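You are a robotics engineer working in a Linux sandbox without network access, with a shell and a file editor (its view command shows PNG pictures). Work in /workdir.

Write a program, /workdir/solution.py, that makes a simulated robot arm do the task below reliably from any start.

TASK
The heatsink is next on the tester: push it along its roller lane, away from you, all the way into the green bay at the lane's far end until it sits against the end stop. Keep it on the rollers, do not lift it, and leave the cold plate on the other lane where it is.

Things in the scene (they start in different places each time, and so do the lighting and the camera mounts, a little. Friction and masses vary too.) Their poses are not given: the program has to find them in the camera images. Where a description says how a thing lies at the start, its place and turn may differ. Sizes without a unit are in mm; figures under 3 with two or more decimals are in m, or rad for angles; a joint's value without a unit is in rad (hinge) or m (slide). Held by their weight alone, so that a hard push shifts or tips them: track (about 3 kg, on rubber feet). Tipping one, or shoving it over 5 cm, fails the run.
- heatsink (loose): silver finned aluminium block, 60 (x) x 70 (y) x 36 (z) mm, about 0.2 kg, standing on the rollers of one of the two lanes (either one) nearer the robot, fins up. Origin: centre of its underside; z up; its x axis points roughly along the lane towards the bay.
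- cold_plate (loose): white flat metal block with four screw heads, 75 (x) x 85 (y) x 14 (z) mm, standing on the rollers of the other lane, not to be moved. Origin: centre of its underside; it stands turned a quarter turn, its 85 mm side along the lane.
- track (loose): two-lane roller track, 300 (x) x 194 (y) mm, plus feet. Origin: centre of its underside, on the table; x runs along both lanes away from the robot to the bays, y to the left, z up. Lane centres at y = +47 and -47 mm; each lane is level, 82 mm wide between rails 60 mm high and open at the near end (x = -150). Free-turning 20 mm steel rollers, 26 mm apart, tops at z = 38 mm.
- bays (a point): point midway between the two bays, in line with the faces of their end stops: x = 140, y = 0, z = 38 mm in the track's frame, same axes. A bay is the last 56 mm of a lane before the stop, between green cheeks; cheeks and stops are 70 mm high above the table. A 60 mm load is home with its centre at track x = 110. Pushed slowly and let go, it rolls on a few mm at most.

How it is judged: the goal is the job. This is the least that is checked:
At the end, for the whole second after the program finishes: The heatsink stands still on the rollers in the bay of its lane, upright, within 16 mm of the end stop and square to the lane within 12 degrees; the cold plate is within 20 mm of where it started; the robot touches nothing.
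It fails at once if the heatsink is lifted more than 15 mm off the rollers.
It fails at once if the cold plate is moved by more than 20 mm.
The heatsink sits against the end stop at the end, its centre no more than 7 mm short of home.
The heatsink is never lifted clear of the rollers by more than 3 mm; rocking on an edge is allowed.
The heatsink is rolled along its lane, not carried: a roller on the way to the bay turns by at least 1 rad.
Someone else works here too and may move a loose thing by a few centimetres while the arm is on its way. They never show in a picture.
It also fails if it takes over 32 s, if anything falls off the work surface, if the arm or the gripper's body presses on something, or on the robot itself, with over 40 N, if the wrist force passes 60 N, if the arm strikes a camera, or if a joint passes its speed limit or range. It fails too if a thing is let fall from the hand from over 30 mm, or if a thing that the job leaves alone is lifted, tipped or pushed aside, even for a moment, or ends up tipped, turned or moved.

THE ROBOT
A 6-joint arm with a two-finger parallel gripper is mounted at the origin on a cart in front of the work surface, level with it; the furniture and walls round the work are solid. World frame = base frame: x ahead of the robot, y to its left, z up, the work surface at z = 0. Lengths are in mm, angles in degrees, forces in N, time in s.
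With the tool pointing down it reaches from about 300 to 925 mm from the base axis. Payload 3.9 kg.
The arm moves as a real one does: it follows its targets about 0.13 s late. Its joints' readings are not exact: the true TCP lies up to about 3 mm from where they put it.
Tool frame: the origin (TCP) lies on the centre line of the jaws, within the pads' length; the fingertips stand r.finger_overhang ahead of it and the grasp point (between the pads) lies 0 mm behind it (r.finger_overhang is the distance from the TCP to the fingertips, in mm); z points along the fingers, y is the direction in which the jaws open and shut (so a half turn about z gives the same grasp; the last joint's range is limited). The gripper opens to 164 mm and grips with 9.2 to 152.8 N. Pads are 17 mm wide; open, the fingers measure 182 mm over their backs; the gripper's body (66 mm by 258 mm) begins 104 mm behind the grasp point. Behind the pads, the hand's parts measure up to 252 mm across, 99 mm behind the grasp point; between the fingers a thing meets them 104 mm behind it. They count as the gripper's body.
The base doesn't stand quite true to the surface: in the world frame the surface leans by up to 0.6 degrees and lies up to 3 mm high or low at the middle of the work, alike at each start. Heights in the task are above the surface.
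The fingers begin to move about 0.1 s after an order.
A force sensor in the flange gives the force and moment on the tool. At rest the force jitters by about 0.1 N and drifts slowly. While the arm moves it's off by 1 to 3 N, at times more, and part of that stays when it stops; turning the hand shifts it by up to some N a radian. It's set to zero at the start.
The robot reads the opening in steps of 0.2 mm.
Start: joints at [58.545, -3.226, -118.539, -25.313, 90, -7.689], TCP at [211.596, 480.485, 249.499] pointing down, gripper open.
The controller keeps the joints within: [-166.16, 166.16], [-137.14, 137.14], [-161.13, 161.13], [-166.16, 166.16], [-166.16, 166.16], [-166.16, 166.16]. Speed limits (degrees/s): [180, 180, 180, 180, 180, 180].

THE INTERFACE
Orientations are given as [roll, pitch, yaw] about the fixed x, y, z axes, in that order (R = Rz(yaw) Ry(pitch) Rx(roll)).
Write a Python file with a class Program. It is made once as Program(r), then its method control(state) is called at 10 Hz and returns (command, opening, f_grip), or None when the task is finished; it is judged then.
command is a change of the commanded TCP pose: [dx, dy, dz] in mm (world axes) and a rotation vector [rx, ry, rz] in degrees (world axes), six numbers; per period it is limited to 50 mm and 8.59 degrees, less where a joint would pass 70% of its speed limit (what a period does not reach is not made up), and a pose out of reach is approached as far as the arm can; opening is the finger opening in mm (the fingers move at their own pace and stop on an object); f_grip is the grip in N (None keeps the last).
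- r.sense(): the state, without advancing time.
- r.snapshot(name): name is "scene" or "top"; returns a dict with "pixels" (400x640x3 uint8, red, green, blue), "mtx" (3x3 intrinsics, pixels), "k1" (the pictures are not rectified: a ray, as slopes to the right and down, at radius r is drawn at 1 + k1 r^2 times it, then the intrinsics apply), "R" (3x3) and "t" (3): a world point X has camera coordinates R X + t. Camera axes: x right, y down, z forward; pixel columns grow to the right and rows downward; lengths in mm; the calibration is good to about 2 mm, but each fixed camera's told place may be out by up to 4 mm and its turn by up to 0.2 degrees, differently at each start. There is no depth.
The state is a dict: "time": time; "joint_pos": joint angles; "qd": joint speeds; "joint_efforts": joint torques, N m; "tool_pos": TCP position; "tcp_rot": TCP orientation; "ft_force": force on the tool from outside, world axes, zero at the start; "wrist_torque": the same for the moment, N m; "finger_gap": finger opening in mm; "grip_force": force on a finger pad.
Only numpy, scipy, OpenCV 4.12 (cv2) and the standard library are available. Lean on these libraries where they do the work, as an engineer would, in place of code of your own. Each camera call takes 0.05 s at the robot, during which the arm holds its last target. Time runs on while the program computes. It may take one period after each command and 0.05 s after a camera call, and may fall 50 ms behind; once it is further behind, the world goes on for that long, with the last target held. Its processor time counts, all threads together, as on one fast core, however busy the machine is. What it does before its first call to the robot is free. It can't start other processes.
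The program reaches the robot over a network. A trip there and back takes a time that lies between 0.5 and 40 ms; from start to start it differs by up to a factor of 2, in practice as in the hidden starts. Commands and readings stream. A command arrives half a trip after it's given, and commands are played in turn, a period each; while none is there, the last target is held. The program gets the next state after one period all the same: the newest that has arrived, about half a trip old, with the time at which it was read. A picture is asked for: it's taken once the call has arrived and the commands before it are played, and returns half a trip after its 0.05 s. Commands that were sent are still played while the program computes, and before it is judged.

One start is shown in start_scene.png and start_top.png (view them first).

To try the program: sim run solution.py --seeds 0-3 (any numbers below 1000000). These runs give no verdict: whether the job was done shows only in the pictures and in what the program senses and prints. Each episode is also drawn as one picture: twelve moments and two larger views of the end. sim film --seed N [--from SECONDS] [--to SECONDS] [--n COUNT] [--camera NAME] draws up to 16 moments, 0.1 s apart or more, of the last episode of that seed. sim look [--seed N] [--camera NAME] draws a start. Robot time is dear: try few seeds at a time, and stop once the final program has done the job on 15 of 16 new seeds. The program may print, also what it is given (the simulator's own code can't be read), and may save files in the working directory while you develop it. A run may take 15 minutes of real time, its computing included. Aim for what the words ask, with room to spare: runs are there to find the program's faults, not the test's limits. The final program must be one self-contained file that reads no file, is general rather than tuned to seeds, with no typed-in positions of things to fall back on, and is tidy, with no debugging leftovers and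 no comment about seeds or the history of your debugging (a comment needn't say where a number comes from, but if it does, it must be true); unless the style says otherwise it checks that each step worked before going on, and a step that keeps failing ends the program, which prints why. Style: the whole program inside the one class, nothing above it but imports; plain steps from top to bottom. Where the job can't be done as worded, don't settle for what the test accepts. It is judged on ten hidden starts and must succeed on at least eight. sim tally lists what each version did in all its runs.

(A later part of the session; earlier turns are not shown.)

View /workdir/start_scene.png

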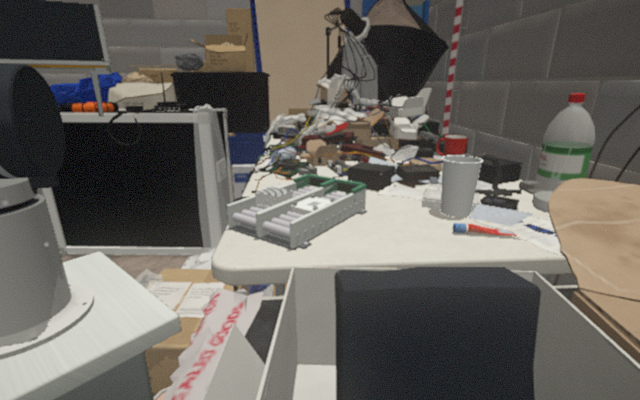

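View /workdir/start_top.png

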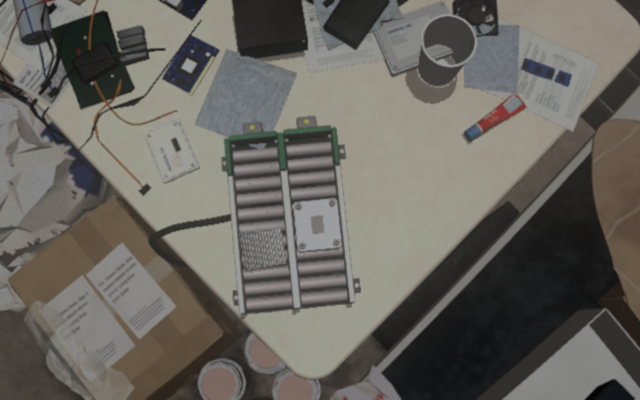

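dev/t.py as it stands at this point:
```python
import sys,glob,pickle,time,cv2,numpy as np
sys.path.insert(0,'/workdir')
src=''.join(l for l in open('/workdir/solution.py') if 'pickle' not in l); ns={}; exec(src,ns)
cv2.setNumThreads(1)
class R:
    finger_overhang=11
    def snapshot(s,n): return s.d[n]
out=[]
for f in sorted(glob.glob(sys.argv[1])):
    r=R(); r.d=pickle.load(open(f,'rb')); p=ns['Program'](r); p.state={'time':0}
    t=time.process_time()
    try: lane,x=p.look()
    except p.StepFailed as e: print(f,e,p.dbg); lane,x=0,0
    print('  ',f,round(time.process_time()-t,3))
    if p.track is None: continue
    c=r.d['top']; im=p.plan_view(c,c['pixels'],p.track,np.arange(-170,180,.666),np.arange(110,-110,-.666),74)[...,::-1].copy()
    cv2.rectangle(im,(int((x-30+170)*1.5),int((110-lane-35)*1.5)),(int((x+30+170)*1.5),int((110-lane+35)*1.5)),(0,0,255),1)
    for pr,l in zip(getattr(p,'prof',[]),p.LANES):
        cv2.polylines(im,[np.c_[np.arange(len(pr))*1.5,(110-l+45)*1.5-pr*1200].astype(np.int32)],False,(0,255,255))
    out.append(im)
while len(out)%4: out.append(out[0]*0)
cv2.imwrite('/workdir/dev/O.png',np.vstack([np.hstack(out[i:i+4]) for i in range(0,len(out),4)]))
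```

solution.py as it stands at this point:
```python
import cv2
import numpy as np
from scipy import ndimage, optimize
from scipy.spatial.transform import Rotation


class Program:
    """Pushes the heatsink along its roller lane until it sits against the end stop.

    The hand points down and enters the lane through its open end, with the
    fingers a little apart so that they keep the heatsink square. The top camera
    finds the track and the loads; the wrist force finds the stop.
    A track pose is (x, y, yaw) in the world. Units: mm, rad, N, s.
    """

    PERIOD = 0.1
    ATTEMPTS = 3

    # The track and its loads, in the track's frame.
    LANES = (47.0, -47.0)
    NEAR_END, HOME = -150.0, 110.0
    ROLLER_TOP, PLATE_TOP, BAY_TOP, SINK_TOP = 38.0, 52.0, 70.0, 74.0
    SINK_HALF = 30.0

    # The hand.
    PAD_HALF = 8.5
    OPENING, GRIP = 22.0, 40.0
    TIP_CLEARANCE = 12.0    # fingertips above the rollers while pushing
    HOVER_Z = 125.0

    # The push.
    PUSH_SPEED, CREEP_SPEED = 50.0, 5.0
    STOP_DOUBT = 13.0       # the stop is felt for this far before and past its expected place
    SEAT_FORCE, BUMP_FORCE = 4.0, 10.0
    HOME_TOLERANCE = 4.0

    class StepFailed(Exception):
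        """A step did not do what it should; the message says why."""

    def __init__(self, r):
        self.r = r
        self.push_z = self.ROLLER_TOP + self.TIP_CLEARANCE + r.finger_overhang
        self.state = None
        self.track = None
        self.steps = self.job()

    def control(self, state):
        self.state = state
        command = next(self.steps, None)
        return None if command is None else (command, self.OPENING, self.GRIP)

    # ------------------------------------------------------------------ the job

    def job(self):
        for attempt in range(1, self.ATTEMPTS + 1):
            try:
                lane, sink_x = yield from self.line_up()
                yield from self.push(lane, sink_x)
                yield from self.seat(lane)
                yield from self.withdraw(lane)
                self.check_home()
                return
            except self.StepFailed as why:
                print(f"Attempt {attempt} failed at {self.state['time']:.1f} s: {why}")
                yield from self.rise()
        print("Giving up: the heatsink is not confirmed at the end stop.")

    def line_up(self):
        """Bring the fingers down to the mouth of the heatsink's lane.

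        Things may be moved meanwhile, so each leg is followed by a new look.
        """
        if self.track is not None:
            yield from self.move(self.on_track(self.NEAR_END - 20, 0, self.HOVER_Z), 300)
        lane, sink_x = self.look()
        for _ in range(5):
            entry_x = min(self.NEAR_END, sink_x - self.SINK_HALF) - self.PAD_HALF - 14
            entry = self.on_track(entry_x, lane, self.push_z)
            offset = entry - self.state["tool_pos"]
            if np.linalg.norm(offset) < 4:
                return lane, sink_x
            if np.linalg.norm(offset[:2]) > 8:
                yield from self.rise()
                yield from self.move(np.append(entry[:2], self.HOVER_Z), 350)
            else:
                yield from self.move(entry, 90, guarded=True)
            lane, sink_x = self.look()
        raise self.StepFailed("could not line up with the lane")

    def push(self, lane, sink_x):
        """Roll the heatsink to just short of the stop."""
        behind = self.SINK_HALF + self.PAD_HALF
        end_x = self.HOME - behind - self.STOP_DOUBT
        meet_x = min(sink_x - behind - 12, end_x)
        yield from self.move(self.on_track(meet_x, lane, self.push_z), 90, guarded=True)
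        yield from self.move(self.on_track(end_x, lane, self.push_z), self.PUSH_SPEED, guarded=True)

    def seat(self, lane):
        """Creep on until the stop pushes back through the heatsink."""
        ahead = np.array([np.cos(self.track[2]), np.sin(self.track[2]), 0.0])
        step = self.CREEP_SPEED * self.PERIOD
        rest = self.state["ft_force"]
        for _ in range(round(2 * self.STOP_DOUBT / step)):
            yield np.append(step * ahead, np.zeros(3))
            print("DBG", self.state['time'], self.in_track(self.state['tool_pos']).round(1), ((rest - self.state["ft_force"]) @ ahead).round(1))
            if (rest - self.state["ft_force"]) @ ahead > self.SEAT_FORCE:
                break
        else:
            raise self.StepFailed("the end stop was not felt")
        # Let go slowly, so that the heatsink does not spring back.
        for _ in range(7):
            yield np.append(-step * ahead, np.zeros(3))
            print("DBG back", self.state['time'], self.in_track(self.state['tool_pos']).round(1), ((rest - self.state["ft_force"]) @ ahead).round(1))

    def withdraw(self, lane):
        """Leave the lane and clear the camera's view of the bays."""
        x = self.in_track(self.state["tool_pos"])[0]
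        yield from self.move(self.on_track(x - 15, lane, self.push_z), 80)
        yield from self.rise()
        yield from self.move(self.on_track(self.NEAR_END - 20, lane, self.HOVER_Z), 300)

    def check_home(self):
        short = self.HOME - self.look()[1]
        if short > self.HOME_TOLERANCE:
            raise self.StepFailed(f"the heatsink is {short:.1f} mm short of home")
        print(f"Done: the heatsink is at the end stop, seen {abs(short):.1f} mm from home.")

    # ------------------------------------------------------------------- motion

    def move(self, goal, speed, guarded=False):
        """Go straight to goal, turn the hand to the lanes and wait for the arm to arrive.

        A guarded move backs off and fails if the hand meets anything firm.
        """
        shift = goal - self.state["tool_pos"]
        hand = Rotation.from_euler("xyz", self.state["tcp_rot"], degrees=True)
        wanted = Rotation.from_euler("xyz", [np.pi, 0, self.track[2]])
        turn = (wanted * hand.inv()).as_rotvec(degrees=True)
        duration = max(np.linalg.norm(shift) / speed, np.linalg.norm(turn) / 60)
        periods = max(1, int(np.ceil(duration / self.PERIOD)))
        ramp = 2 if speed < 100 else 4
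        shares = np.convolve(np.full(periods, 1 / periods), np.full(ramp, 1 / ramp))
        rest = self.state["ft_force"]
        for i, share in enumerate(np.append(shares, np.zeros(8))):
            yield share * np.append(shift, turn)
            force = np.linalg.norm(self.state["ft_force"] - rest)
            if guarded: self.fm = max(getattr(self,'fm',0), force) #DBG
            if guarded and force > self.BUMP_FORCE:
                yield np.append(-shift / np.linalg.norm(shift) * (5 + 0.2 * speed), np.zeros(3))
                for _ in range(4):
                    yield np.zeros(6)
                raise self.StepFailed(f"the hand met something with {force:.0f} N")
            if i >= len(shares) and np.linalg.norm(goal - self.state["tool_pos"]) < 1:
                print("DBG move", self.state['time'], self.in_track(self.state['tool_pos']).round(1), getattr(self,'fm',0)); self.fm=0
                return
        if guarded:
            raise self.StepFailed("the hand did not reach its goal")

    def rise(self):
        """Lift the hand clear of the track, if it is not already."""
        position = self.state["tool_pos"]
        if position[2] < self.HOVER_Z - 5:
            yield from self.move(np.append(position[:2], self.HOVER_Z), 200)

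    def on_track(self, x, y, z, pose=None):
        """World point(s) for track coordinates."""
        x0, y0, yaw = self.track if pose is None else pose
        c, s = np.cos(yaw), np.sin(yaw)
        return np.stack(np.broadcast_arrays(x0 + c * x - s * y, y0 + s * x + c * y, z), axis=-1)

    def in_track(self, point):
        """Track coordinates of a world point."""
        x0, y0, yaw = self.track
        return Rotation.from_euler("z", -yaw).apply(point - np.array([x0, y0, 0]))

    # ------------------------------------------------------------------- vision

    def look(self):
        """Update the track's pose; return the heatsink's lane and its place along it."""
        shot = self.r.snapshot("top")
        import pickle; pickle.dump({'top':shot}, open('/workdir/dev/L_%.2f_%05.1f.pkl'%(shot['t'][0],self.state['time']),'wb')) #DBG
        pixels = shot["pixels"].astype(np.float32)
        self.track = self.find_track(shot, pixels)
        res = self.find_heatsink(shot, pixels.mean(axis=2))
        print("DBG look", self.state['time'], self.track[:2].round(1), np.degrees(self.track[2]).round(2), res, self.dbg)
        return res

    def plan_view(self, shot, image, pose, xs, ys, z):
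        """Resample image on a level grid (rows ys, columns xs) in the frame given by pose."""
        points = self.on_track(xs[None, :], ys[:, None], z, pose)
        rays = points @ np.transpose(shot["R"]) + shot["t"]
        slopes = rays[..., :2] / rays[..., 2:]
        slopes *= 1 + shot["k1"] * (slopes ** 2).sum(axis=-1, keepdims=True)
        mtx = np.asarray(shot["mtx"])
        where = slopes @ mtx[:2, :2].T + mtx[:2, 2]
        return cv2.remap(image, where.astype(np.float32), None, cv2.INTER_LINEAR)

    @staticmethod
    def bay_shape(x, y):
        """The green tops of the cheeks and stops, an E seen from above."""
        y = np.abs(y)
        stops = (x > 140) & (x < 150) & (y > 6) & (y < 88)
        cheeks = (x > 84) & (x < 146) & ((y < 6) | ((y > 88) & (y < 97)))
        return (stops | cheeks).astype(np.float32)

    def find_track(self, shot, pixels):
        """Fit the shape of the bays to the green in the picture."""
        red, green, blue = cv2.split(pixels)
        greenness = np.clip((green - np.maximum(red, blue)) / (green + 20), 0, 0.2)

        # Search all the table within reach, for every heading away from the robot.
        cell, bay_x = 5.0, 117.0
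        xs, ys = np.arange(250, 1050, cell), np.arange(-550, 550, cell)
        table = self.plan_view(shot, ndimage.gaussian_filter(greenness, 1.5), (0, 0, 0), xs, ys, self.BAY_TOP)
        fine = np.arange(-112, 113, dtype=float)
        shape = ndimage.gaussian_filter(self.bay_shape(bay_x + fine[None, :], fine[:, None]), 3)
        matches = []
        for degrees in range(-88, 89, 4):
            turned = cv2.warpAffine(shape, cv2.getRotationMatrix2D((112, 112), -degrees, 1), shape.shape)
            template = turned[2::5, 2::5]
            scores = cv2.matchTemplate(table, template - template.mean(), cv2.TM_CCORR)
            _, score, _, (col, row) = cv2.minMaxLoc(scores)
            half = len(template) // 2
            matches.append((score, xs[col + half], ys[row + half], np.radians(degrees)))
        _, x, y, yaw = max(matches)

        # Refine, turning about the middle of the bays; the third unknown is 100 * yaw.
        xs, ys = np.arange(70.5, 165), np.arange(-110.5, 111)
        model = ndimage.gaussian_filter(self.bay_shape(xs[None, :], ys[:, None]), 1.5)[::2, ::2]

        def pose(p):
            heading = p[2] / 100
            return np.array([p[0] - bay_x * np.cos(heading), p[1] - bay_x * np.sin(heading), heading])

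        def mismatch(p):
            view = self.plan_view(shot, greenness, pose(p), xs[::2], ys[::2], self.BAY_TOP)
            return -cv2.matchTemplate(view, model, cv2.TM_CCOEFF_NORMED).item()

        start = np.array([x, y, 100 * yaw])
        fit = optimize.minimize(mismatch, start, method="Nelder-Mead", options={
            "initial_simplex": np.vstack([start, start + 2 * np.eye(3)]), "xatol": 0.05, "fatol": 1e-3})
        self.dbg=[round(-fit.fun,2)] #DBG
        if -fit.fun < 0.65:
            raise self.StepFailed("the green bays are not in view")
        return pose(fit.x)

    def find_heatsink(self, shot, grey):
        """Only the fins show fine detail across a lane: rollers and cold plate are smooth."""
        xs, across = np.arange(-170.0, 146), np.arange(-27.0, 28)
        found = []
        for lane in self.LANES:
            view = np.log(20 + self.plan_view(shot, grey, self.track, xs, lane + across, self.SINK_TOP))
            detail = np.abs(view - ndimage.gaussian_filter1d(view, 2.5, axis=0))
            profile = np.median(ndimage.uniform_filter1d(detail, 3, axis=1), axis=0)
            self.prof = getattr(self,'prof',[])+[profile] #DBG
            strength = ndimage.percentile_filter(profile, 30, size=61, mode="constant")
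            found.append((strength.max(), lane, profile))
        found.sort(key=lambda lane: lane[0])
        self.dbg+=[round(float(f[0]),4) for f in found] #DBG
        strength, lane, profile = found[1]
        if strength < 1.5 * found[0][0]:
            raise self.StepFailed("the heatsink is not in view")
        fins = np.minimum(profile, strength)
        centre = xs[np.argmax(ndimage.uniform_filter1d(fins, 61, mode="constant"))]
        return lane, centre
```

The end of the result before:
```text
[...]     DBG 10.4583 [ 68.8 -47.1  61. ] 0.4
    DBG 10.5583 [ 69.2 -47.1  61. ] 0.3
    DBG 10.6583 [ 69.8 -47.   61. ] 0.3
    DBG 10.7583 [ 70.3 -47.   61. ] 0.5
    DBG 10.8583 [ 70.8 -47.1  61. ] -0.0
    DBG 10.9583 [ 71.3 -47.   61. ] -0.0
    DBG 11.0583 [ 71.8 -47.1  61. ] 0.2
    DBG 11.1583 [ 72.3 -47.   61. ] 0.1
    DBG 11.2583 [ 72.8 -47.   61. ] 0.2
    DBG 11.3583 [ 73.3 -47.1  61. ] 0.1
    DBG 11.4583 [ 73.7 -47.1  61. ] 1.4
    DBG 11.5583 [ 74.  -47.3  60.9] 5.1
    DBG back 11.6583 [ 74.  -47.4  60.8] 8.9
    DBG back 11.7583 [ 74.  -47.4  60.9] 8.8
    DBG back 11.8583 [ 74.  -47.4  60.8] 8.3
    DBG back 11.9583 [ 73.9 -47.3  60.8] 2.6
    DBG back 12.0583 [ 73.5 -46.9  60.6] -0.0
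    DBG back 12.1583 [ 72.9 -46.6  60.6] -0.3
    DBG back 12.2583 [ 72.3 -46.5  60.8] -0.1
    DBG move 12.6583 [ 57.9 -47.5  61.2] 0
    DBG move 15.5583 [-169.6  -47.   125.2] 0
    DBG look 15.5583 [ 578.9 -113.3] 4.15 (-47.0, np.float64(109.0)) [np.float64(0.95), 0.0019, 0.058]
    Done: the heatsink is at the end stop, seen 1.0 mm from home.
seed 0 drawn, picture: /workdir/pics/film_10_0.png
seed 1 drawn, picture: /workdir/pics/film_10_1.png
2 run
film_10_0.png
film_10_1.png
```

```bash
cd /workdir; python3 dev/t.py 'dev/L_*_0[01]*.pkl' >/dev/null; ls dev
```

View /workdir/dev/O.png

View /workdir/pics/film_10_1.png

```text
L_-71.19_000.0.pkl
L_-71.19_002.7.pkl
L_-71.19_003.8.pkl
L_-71.19_014.6.pkl
L_-71.19_015.4.pkl
L_-71.19_016.3.pkl
L_-71.19_017.5.pkl
L_-71.19_027.0.pkl
L_-71.19_027.9.pkl
L_-71.19_028.6.pkl
L_-71.19_029.8.pkl
L_-77.87_000.0.pkl
L_-77.87_002.6.pkl
L_-77.87_003.8.pkl
L_-77.87_015.6.pkl
O.png
S.png
T.png
c00_863.pkl
c01_862.pkl
c02_865.pkl
c03_861.pkl
c04_903.pkl
c05_905.pkl
c06_900.pkl
c07_909.pkl
cap.py
o.py
t.py
v.py
```

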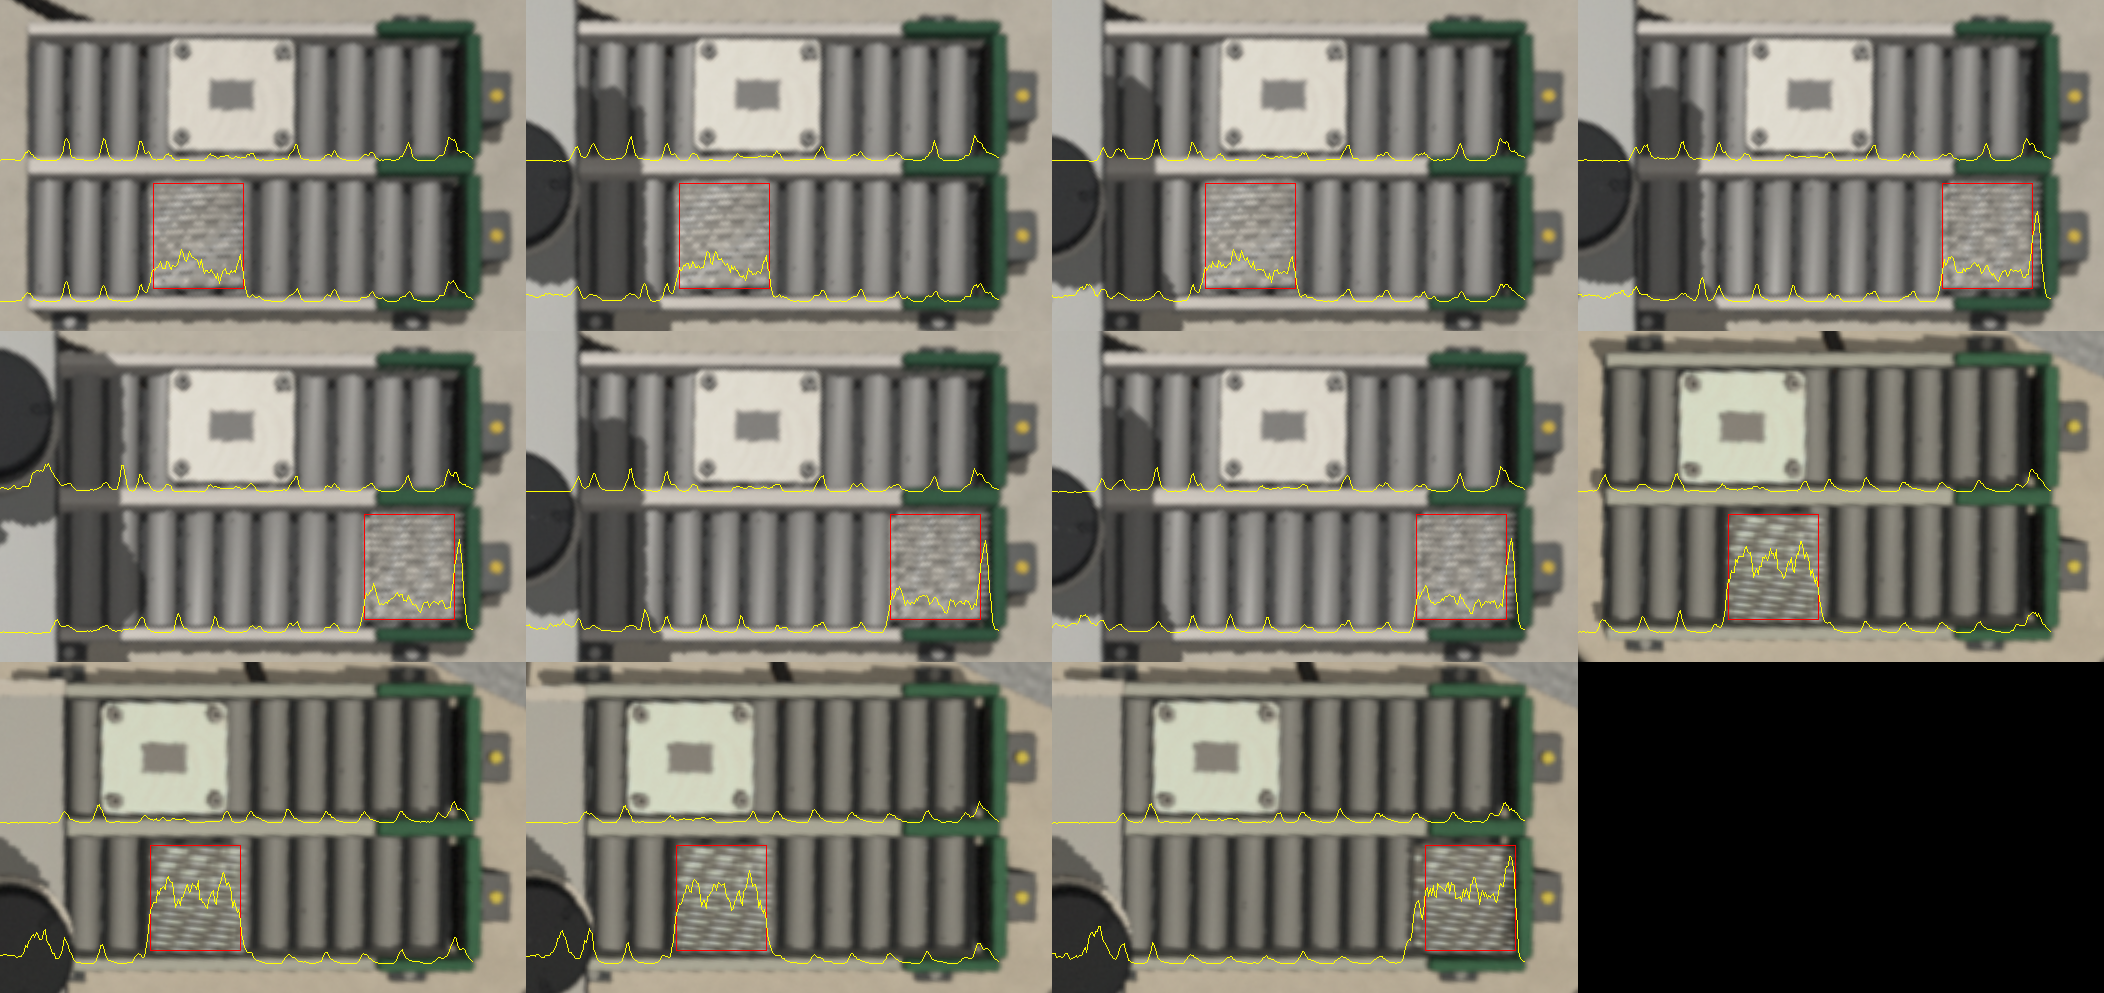

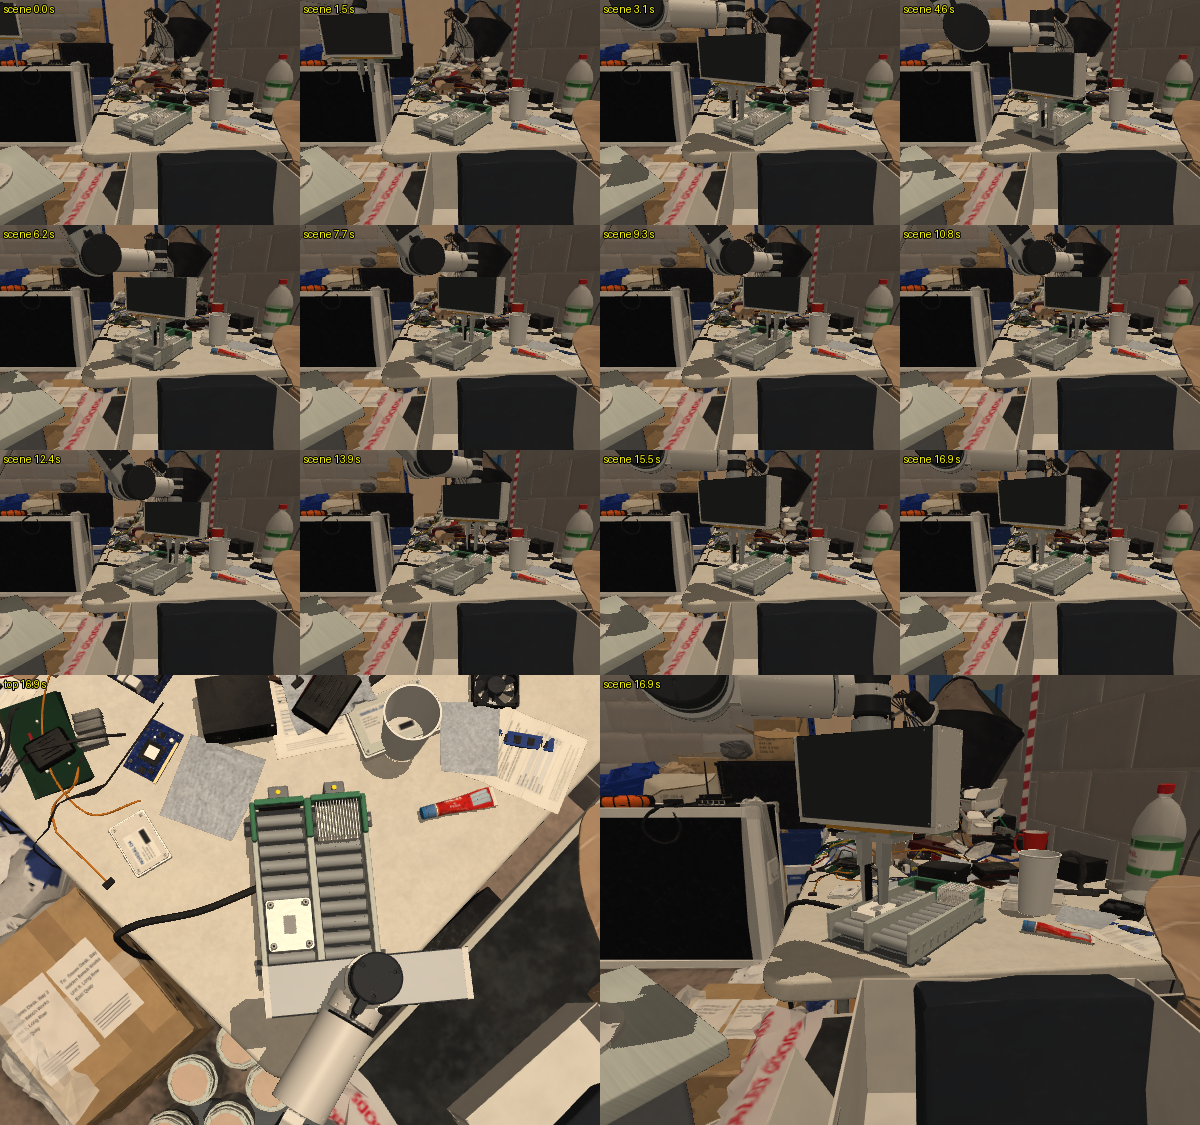

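```bash
cd /workdir; python3 - <<'E'
s=open('solution.py').read()
def rep(a,b):
    global s
    assert s.count(a)==1,a
    s=s.replace(a,b)
def between(a,b,new):
    global s
    i=s.index(a); j=s.index(b,i) if b else len(s)
    s=s[:i]+new+s[j:]
rep("    ATTEMPTS = 3\n","    ATTEMPTS = 3\n    LAST_START = 18.0       # a later attempt would not end in time\n")
rep("ROLLER_TOP, PLATE_TOP, BAY_TOP, SINK_TOP = 38.0, 52.0, 70.0, 74.0","ROLLER_TOP, BAY_TOP, SINK_TOP = 38.0, 70.0, 74.0")
rep("PUSH_SPEED, CREEP_SPEED = 50.0, 5.0","PUSH_SPEED, CREEP_SPEED = 50.0, 4.0")
rep("STOP_DOUBT = 13.0","STOP_DOUBT = 14.0")
rep("SEAT_FORCE, BUMP_FORCE = 4.0, 10.0","SEAT_FORCE, BUMP_FORCE = 3.5, 10.0")
between("        self.state = None","    # -----",'''        self.state = r.sense()
        self.target = np.array(self.state["tool_pos"])
        self.track = None
        self.steps = self.job()

    def control(self, state):
        self.state = state
        command = next(self.steps, None)
        if command is None:
            return None
        self.target = self.target + command[:3]
        return command, self.OPENING, self.GRIP

''')
rep('''                yield from self.rise()
        print("Giving''','''            yield from self.rise()
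            if self.state["time"] > self.LAST_START:
                break
            if self.track is not None:
                yield from self.stand_back()
        print("Giving''')
rep('''        if self.track is not None:
            yield from self.move(self.on_track(self.NEAR_END - 20, 0, self.HOVER_Z), 300)
''','')
rep('offset = entry - self.state["tool_pos"]','offset = entry - self.target')
rep("self.withdraw(lane)\n","self.withdraw(lane)\n")
between("        rest = self.state[\"ft_force\"]\n        for _ in range(round","    def check_home",'''        resistance = [-self.state["ft_force"] @ ahead]
        for _ in range(round(2 * self.STOP_DOUBT / step)):
            yield np.append(step * ahead, np.zeros(3))
            resistance.append(-self.state["ft_force"] @ ahead)
            # The sensor's offset wanders, so compare with the last second only.
            if resistance[-1] - np.median(resistance[-10:]) > self.SEAT_FORCE:
                print("DBG seat", self.state['time'], self.in_track(self.state['tool_pos']).round(1), np.round(resistance[-4:],1), np.ptp(resistance[:-4]).round(1))
                break
        else:
            raise self.StepFailed("the end stop was not felt")
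        # Let go slowly, so that the heatsink does not spring back.
        for _ in range(7):
            yield np.append(-step * ahead, np.zeros(3))

    def withdraw(self, lane):
        """Leave the heatsink and the lane."""
        x = self.in_track(self.target)[0]
        yield from self.move(self.on_track(x - 15, lane, self.push_z), 80)
        yield from self.rise()
        yield from self.stand_back()

''')
rep('shift = goal - self.state["tool_pos"]','shift = goal - self.target')
rep('np.linalg.norm(goal - self.state["tool_pos"]) < 1:','np.linalg.norm(goal - self.state["tool_pos"]) < 1.5:')
rep('''        if guarded:
            raise self.StepFailed("the hand did not reach its goal")
''','''        self.target = np.array(self.state["tool_pos"])
        raise self.StepFailed("the hand did not reach its goal")
''')
between("        position = self.state","    def on_track",'''        if self.target[2] < self.HOVER_Z - 5:
            yield from self.move(np.append(self.target[:2], self.HOVER_Z), 200)

    def stand_back(self):
        """Hover off the track's near end, where the arm leaves the lanes in view."""
        y = self.in_track(self.target)[1]
        yield from self.move(self.on_track(self.NEAR_END - 22, y, self.HOVER_Z), 300)

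''')
between("    def find_heatsink",None,'''    def find_heatsink(self, shot, grey):
        """Only the fins show fine detail across a lane: rollers and cold plate are smooth."""
        xs, across = np.arange(self.NEAR_END, self.HOME + 40), np.arange(-27.0, 28)
        profiles, levels = [], []
        for lane in self.LANES:
            view = self.plan_view(shot, grey, self.track, xs, lane + across, self.SINK_TOP)
            detail = np.abs(view - ndimage.gaussian_filter1d(view, 2.5, axis=0))
            profiles.append(np.median(ndimage.uniform_filter1d(detail, 3, axis=1), axis=0))
            levels.append(ndimage.median_filter(profiles[-1], 51, mode="constant").max())
        self.dbg+=[round(float(f),2) for f in levels]; self.prof=[p/100 for p in profiles] #DBG
        best = int(np.argmax(levels))
        if levels[best] < 2 * levels[1 - best]:
            raise self.StepFailed("the heatsink is not in view")

        # Go by the far edge: at the near edge the camera also sees the ends of the fins.
        runs, _ = ndimage.label(ndimage.median_filter(profiles[best], 5) > levels[best] / 2)
        fins = xs[runs == 1 + np.argmax(np.bincount(runs)[1:])]
        return self.LANES[best], fins[-1] - self.SINK_HALF
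''')
open('solution.py','w').write(s)
E
sed -i "s/    def snapshot/    def sense(s): return {'tool_pos':np.zeros(3)}\n    def snapshot/" dev/t.py
python3 dev/t.py 'dev/*.pkl' | grep -v '^  '
```

```text
DBG look 0 [ 561.2 -103.4] -47.86 (-47.0, np.float64(-38.0)) [np.float64(0.96), 0.75, 4.91]
DBG look 0 [ 561.2 -103.5] -47.84 (-47.0, np.float64(-38.0)) [np.float64(0.96), 0.71, 5.25]
DBG look 0 [ 561.2 -103.4] -47.84 (-47.0, np.float64(-38.0)) [np.float64(0.96), 0.7, 5.21]
DBG look 0 [ 561.4 -103.5] -47.73 (-47.0, np.float64(109.0)) [np.float64(0.97), 0.73, 4.6]
DBG look 0 [ 561.4 -103.5] -47.73 (-47.0, np.float64(109.0)) [np.float64(0.97), 0.68, 4.64]
DBG look 0 [ 561.4 -103.5] -47.73 (-47.0, np.float64(109.0)) [np.float64(0.97), 0.72, 4.64]
DBG look 0 [ 561.4 -103.5] -47.74 (-47.0, np.float64(109.0)) [np.float64(0.97), 0.71, 4.57]
DBG look 0 [ 561.3 -103.6] -47.73 (-47.0, np.float64(109.0)) [np.float64(0.97), 0.73, 4.79]
DBG look 0 [ 561.3 -103.6] -47.75 (-47.0, np.float64(109.0)) [np.float64(0.97), 0.85, 4.72]
DBG look 0 [ 561.3 -103.6] -47.73 (-47.0, np.float64(109.0)) [np.float64(0.97), 0.76, 4.71]
DBG look 0 [ 561.3 -103.5] -47.77 (-47.0, np.float64(109.0)) [np.float64(0.97), 0.68, 4.82]
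DBG look 0 [ 578.8 -113.1] 3.96 (-47.0, np.float64(-40.0)) [np.float64(0.96), 0.61, 9.21]
DBG look 0 [ 578.8 -113.1] 3.96 (-47.0, np.float64(-40.0)) [np.float64(0.96), 0.6, 9.06]
DBG look 0 [ 578.8 -113.1] 3.98 (-47.0, np.float64(-40.0)) [np.float64(0.96), 0.66, 9.38]
DBG look 0 [ 578.9 -113.3] 4.15 (-47.0, np.float64(108.0)) [np.float64(0.95), 0.59, 8.69]
DBG look 0 [602.8 -31.2] -43.51 (-47.0, np.float64(-64.0)) [np.float64(0.97), 0.61, 6.44]
DBG look 0 [ 578.8 -113.1] 3.96 (-47.0, np.float64(-40.0)) [np.float64(0.96), 0.61, 9.21]
DBG look 0 [553.5 -63.5] -16.24 (-47.0, np.float64(-22.0)) [np.float64(0.97), 0.73, 5.11]
DBG look 0 [ 561.2 -103.4] -47.86 (-47.0, np.float64(-38.0)) [np.float64(0.96), 0.75, 4.91]
DBG look 0 [ 554.9 -160.5] -32.94 (47.0, np.float64(-82.0)) [np.float64(0.95), 5.53, 0.56]
DBG look 0 [528.5 -49.8] -27.72 (47.0, np.float64(0.0)) [np.float64(0.98), 3.97, 0.38]
DBG look 0 [ 567.4 -178.4] -44.35 (-47.0, np.float64(-7.0)) [np.float64(0.96), 0.57, 3.27]
DBG look 0 [ 511.9 -125.1] -36.07 (-47.0, np.float64(-16.0)) [np.float64(0.97), 0.55, 3.29]
```

```bash
cd /workdir; rm dev/L_*; sim run solution.py --seeds 2-7 | grep -v 'DBG move' | sed 's/np.float64//g'
```

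```text
seed 2: ran (16.03 s)
  peaks (forces smoothed over 0.04 s; joint_speed as a share of its limit): {'wrist_N': 12.47, 'joint_speed': 0.2}
  printed:
    DBG look 0.0 [602.8 -31.2] -43.51 (-47.0, (-64.0)) [(0.97), 0.61, 6.44]
    DBG look 2.4583 [602.8 -31.2] -43.49 (-47.0, (-62.0)) [(0.97), 0.58, 2.82]
    DBG look 3.6167 [602.8 -31.2] -43.48 (-47.0, (-64.0)) [(0.97), 0.58, 5.07]
    DBG seat 11.275 [ 68.2 -46.9  61. ] [2.7 2.8 3.1 9.3] 2.1
    DBG look 14.675 [602.8 -31.4] -43.41 (-47.0, (108.0)) [(0.96), 0.61, 6.39]
    Done: the heatsink is at the end stop, seen 2.0 mm from home.
seed 3: ran (16.14 s)
  peaks (forces smoothed over 0.04 s; joint_speed as a share of its limit): {'wrist_N': 13.03, 'joint_speed': 0.31}
  printed:
    DBG look 0.0 [553.5 -63.5] -16.24 (-47.0, (-22.0)) [(0.97), 0.73, 5.11]
    DBG look 2.3583 [553.5 -63.4] -16.23 (-47.0, (-22.0)) [(0.97), 0.67, 5.03]
    DBG look 3.525 [553.5 -63.4] -16.24 (-47.0, (-22.0)) [(0.97), 0.69, 5.1]
    DBG seat 11.2833 [ 70.  -46.8  61. ] [ 0.2 -0.   0.2  6.5] 1.0
    DBG look 14.7833 [553.6 -63.7] -16.07 (-47.0, (109.0)) [(0.97), 0.82, 4.67]
    Done: the heatsink is at the end stop, seen 1.0 mm from home.
seed 4: ran (17.56 s)
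  peaks (forces smoothed over 0.04 s; joint_speed as a share of its limit): {'wrist_N': 15.82, 'joint_speed': 0.28}
  printed:
    DBG look 0.0 [ 567.4 -178.4] -44.35 (-47.0, (-7.0)) [(0.96), 0.57, 3.27]
    DBG look 2.5583 [ 567.4 -178.3] -44.37 (-47.0, (-7.0)) [(0.96), 0.58, 3.36]
    DBG look 3.725 [ 567.4 -178.3] -44.38 (-47.0, (-7.0)) [(0.96), 0.56, 3.4]
    DBG seat 12.7917 [ 76.1 -46.9  61. ] [ 3.5  3.6  6.  11.7] 1.4
    DBG look 16.1917 [ 567.2 -178.7] -44.23 (-47.0, (109.0)) [(0.96), 0.61, 2.69]
    Done: the heatsink is at the end stop, seen 1.0 mm from home.
seed 5: ran (17.04 s)
  peaks (forces smoothed over 0.04 s; joint_speed as a share of its limit): {'wrist_N': 11.22, 'joint_speed': 0.27}
  printed:
    DBG look 0.0 [ 554.9 -160.5] -32.94 (47.0, (-82.0)) [(0.95), 5.53, 0.56]
    DBG look 2.2583 [ 554.9 -160.5] -32.94 (47.0, (-82.0)) [(0.95), 5.64, 0.59]
    DBG look 3.425 [ 555.  -160.4] -32.99 (47.0, (-82.0)) [(0.95), 5.7, 0.57]
    DBG seat 12.2833 [72.4 47.1 61. ] [-4.1 -4.3 -4.5  0.4] 1.6
    DBG look 15.6833 [ 555.2 -160.3] -33.09 (47.0, (108.0)) [(0.96), 5.45, 0.57]
    Done: the heatsink is at the end stop, seen 2.0 mm from home.
seed 6: ran (15.14 s)
  peaks (forces smoothed over 0.04 s; joint_speed as a share of its limit): {'wrist_N': 10.96, 'joint_speed': 0.23}
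  printed:
    DBG look 0.0 [528.5 -49.8] -27.72 (47.0, (0.0)) [(0.98), 3.97, 0.38]
    DBG look 2.1583 [528.5 -49.8] -27.73 (47.0, (0.0)) [(0.98), 3.98, 0.44]
    DBG look 3.3167 [528.5 -49.8] -27.73 (47.0, (0.0)) [(0.98), 3.93, 0.43]
    DBG seat 10.3833 [68.4 47.1 61. ] [-4.  -3.4 -3.6  0.1] 1.4
    DBG look 13.7833 [528.5 -49.9] -27.71 (47.0, (107.0)) [(0.98), 3.97, 0.45]
    Done: the heatsink is at the end stop, seen 3.0 mm from home.
seed 7: ran (15.72 s)
  peaks (forces smoothed over 0.04 s; joint_speed as a share of its limit): {'wrist_N': 11.28, 'joint_speed': 0.31}
  printed:
    DBG look 0.0 [ 511.9 -125.1] -36.07 (-47.0, (-16.0)) [(0.97), 0.55, 3.29]
    DBG look 2.35 [ 511.8 -125.1] -36.07 (-47.0, (-16.0)) [(0.97), 0.53, 3.36]
    DBG look 3.5083 [ 511.9 -125. ] -36.09 (-47.0, (-17.0)) [(0.97), 0.53, 3.37]
    DBG seat 10.9583 [ 69.5 -46.6  61.1] [0.2 0.2 0.3 5.6] 1.3
    DBG look 14.3583 [ 511.9 -125.2] -36.0 (-47.0, (110.0)) [(0.97), 0.52, 3.14]
    Done: the heatsink is at the end stop, seen 0.0 mm from home.
seed 2 drawn, picture: /workdir/pics/film_16_2.png
seed 3 drawn, picture: /workdir/pics/film_16_3.png
seed 4 drawn, picture: /workdir/pics/film_16_4.png
seed 5 drawn, picture: /workdir/pics/film_16_5.png
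seed 6 drawn, picture: /workdir/pics/film_16_6.png
seed 7 drawn, picture: /workdir/pics/film_16_7.png
6 run
```

```bash
cd /workdir; rm dev/L_*_000.0.pkl dev/L_*_003.*; python3 dev/t.py 'dev/L_*.pkl' >/dev/null
```

View /workdir/dev/O.png

View /workdir/pics/film_16_4.png

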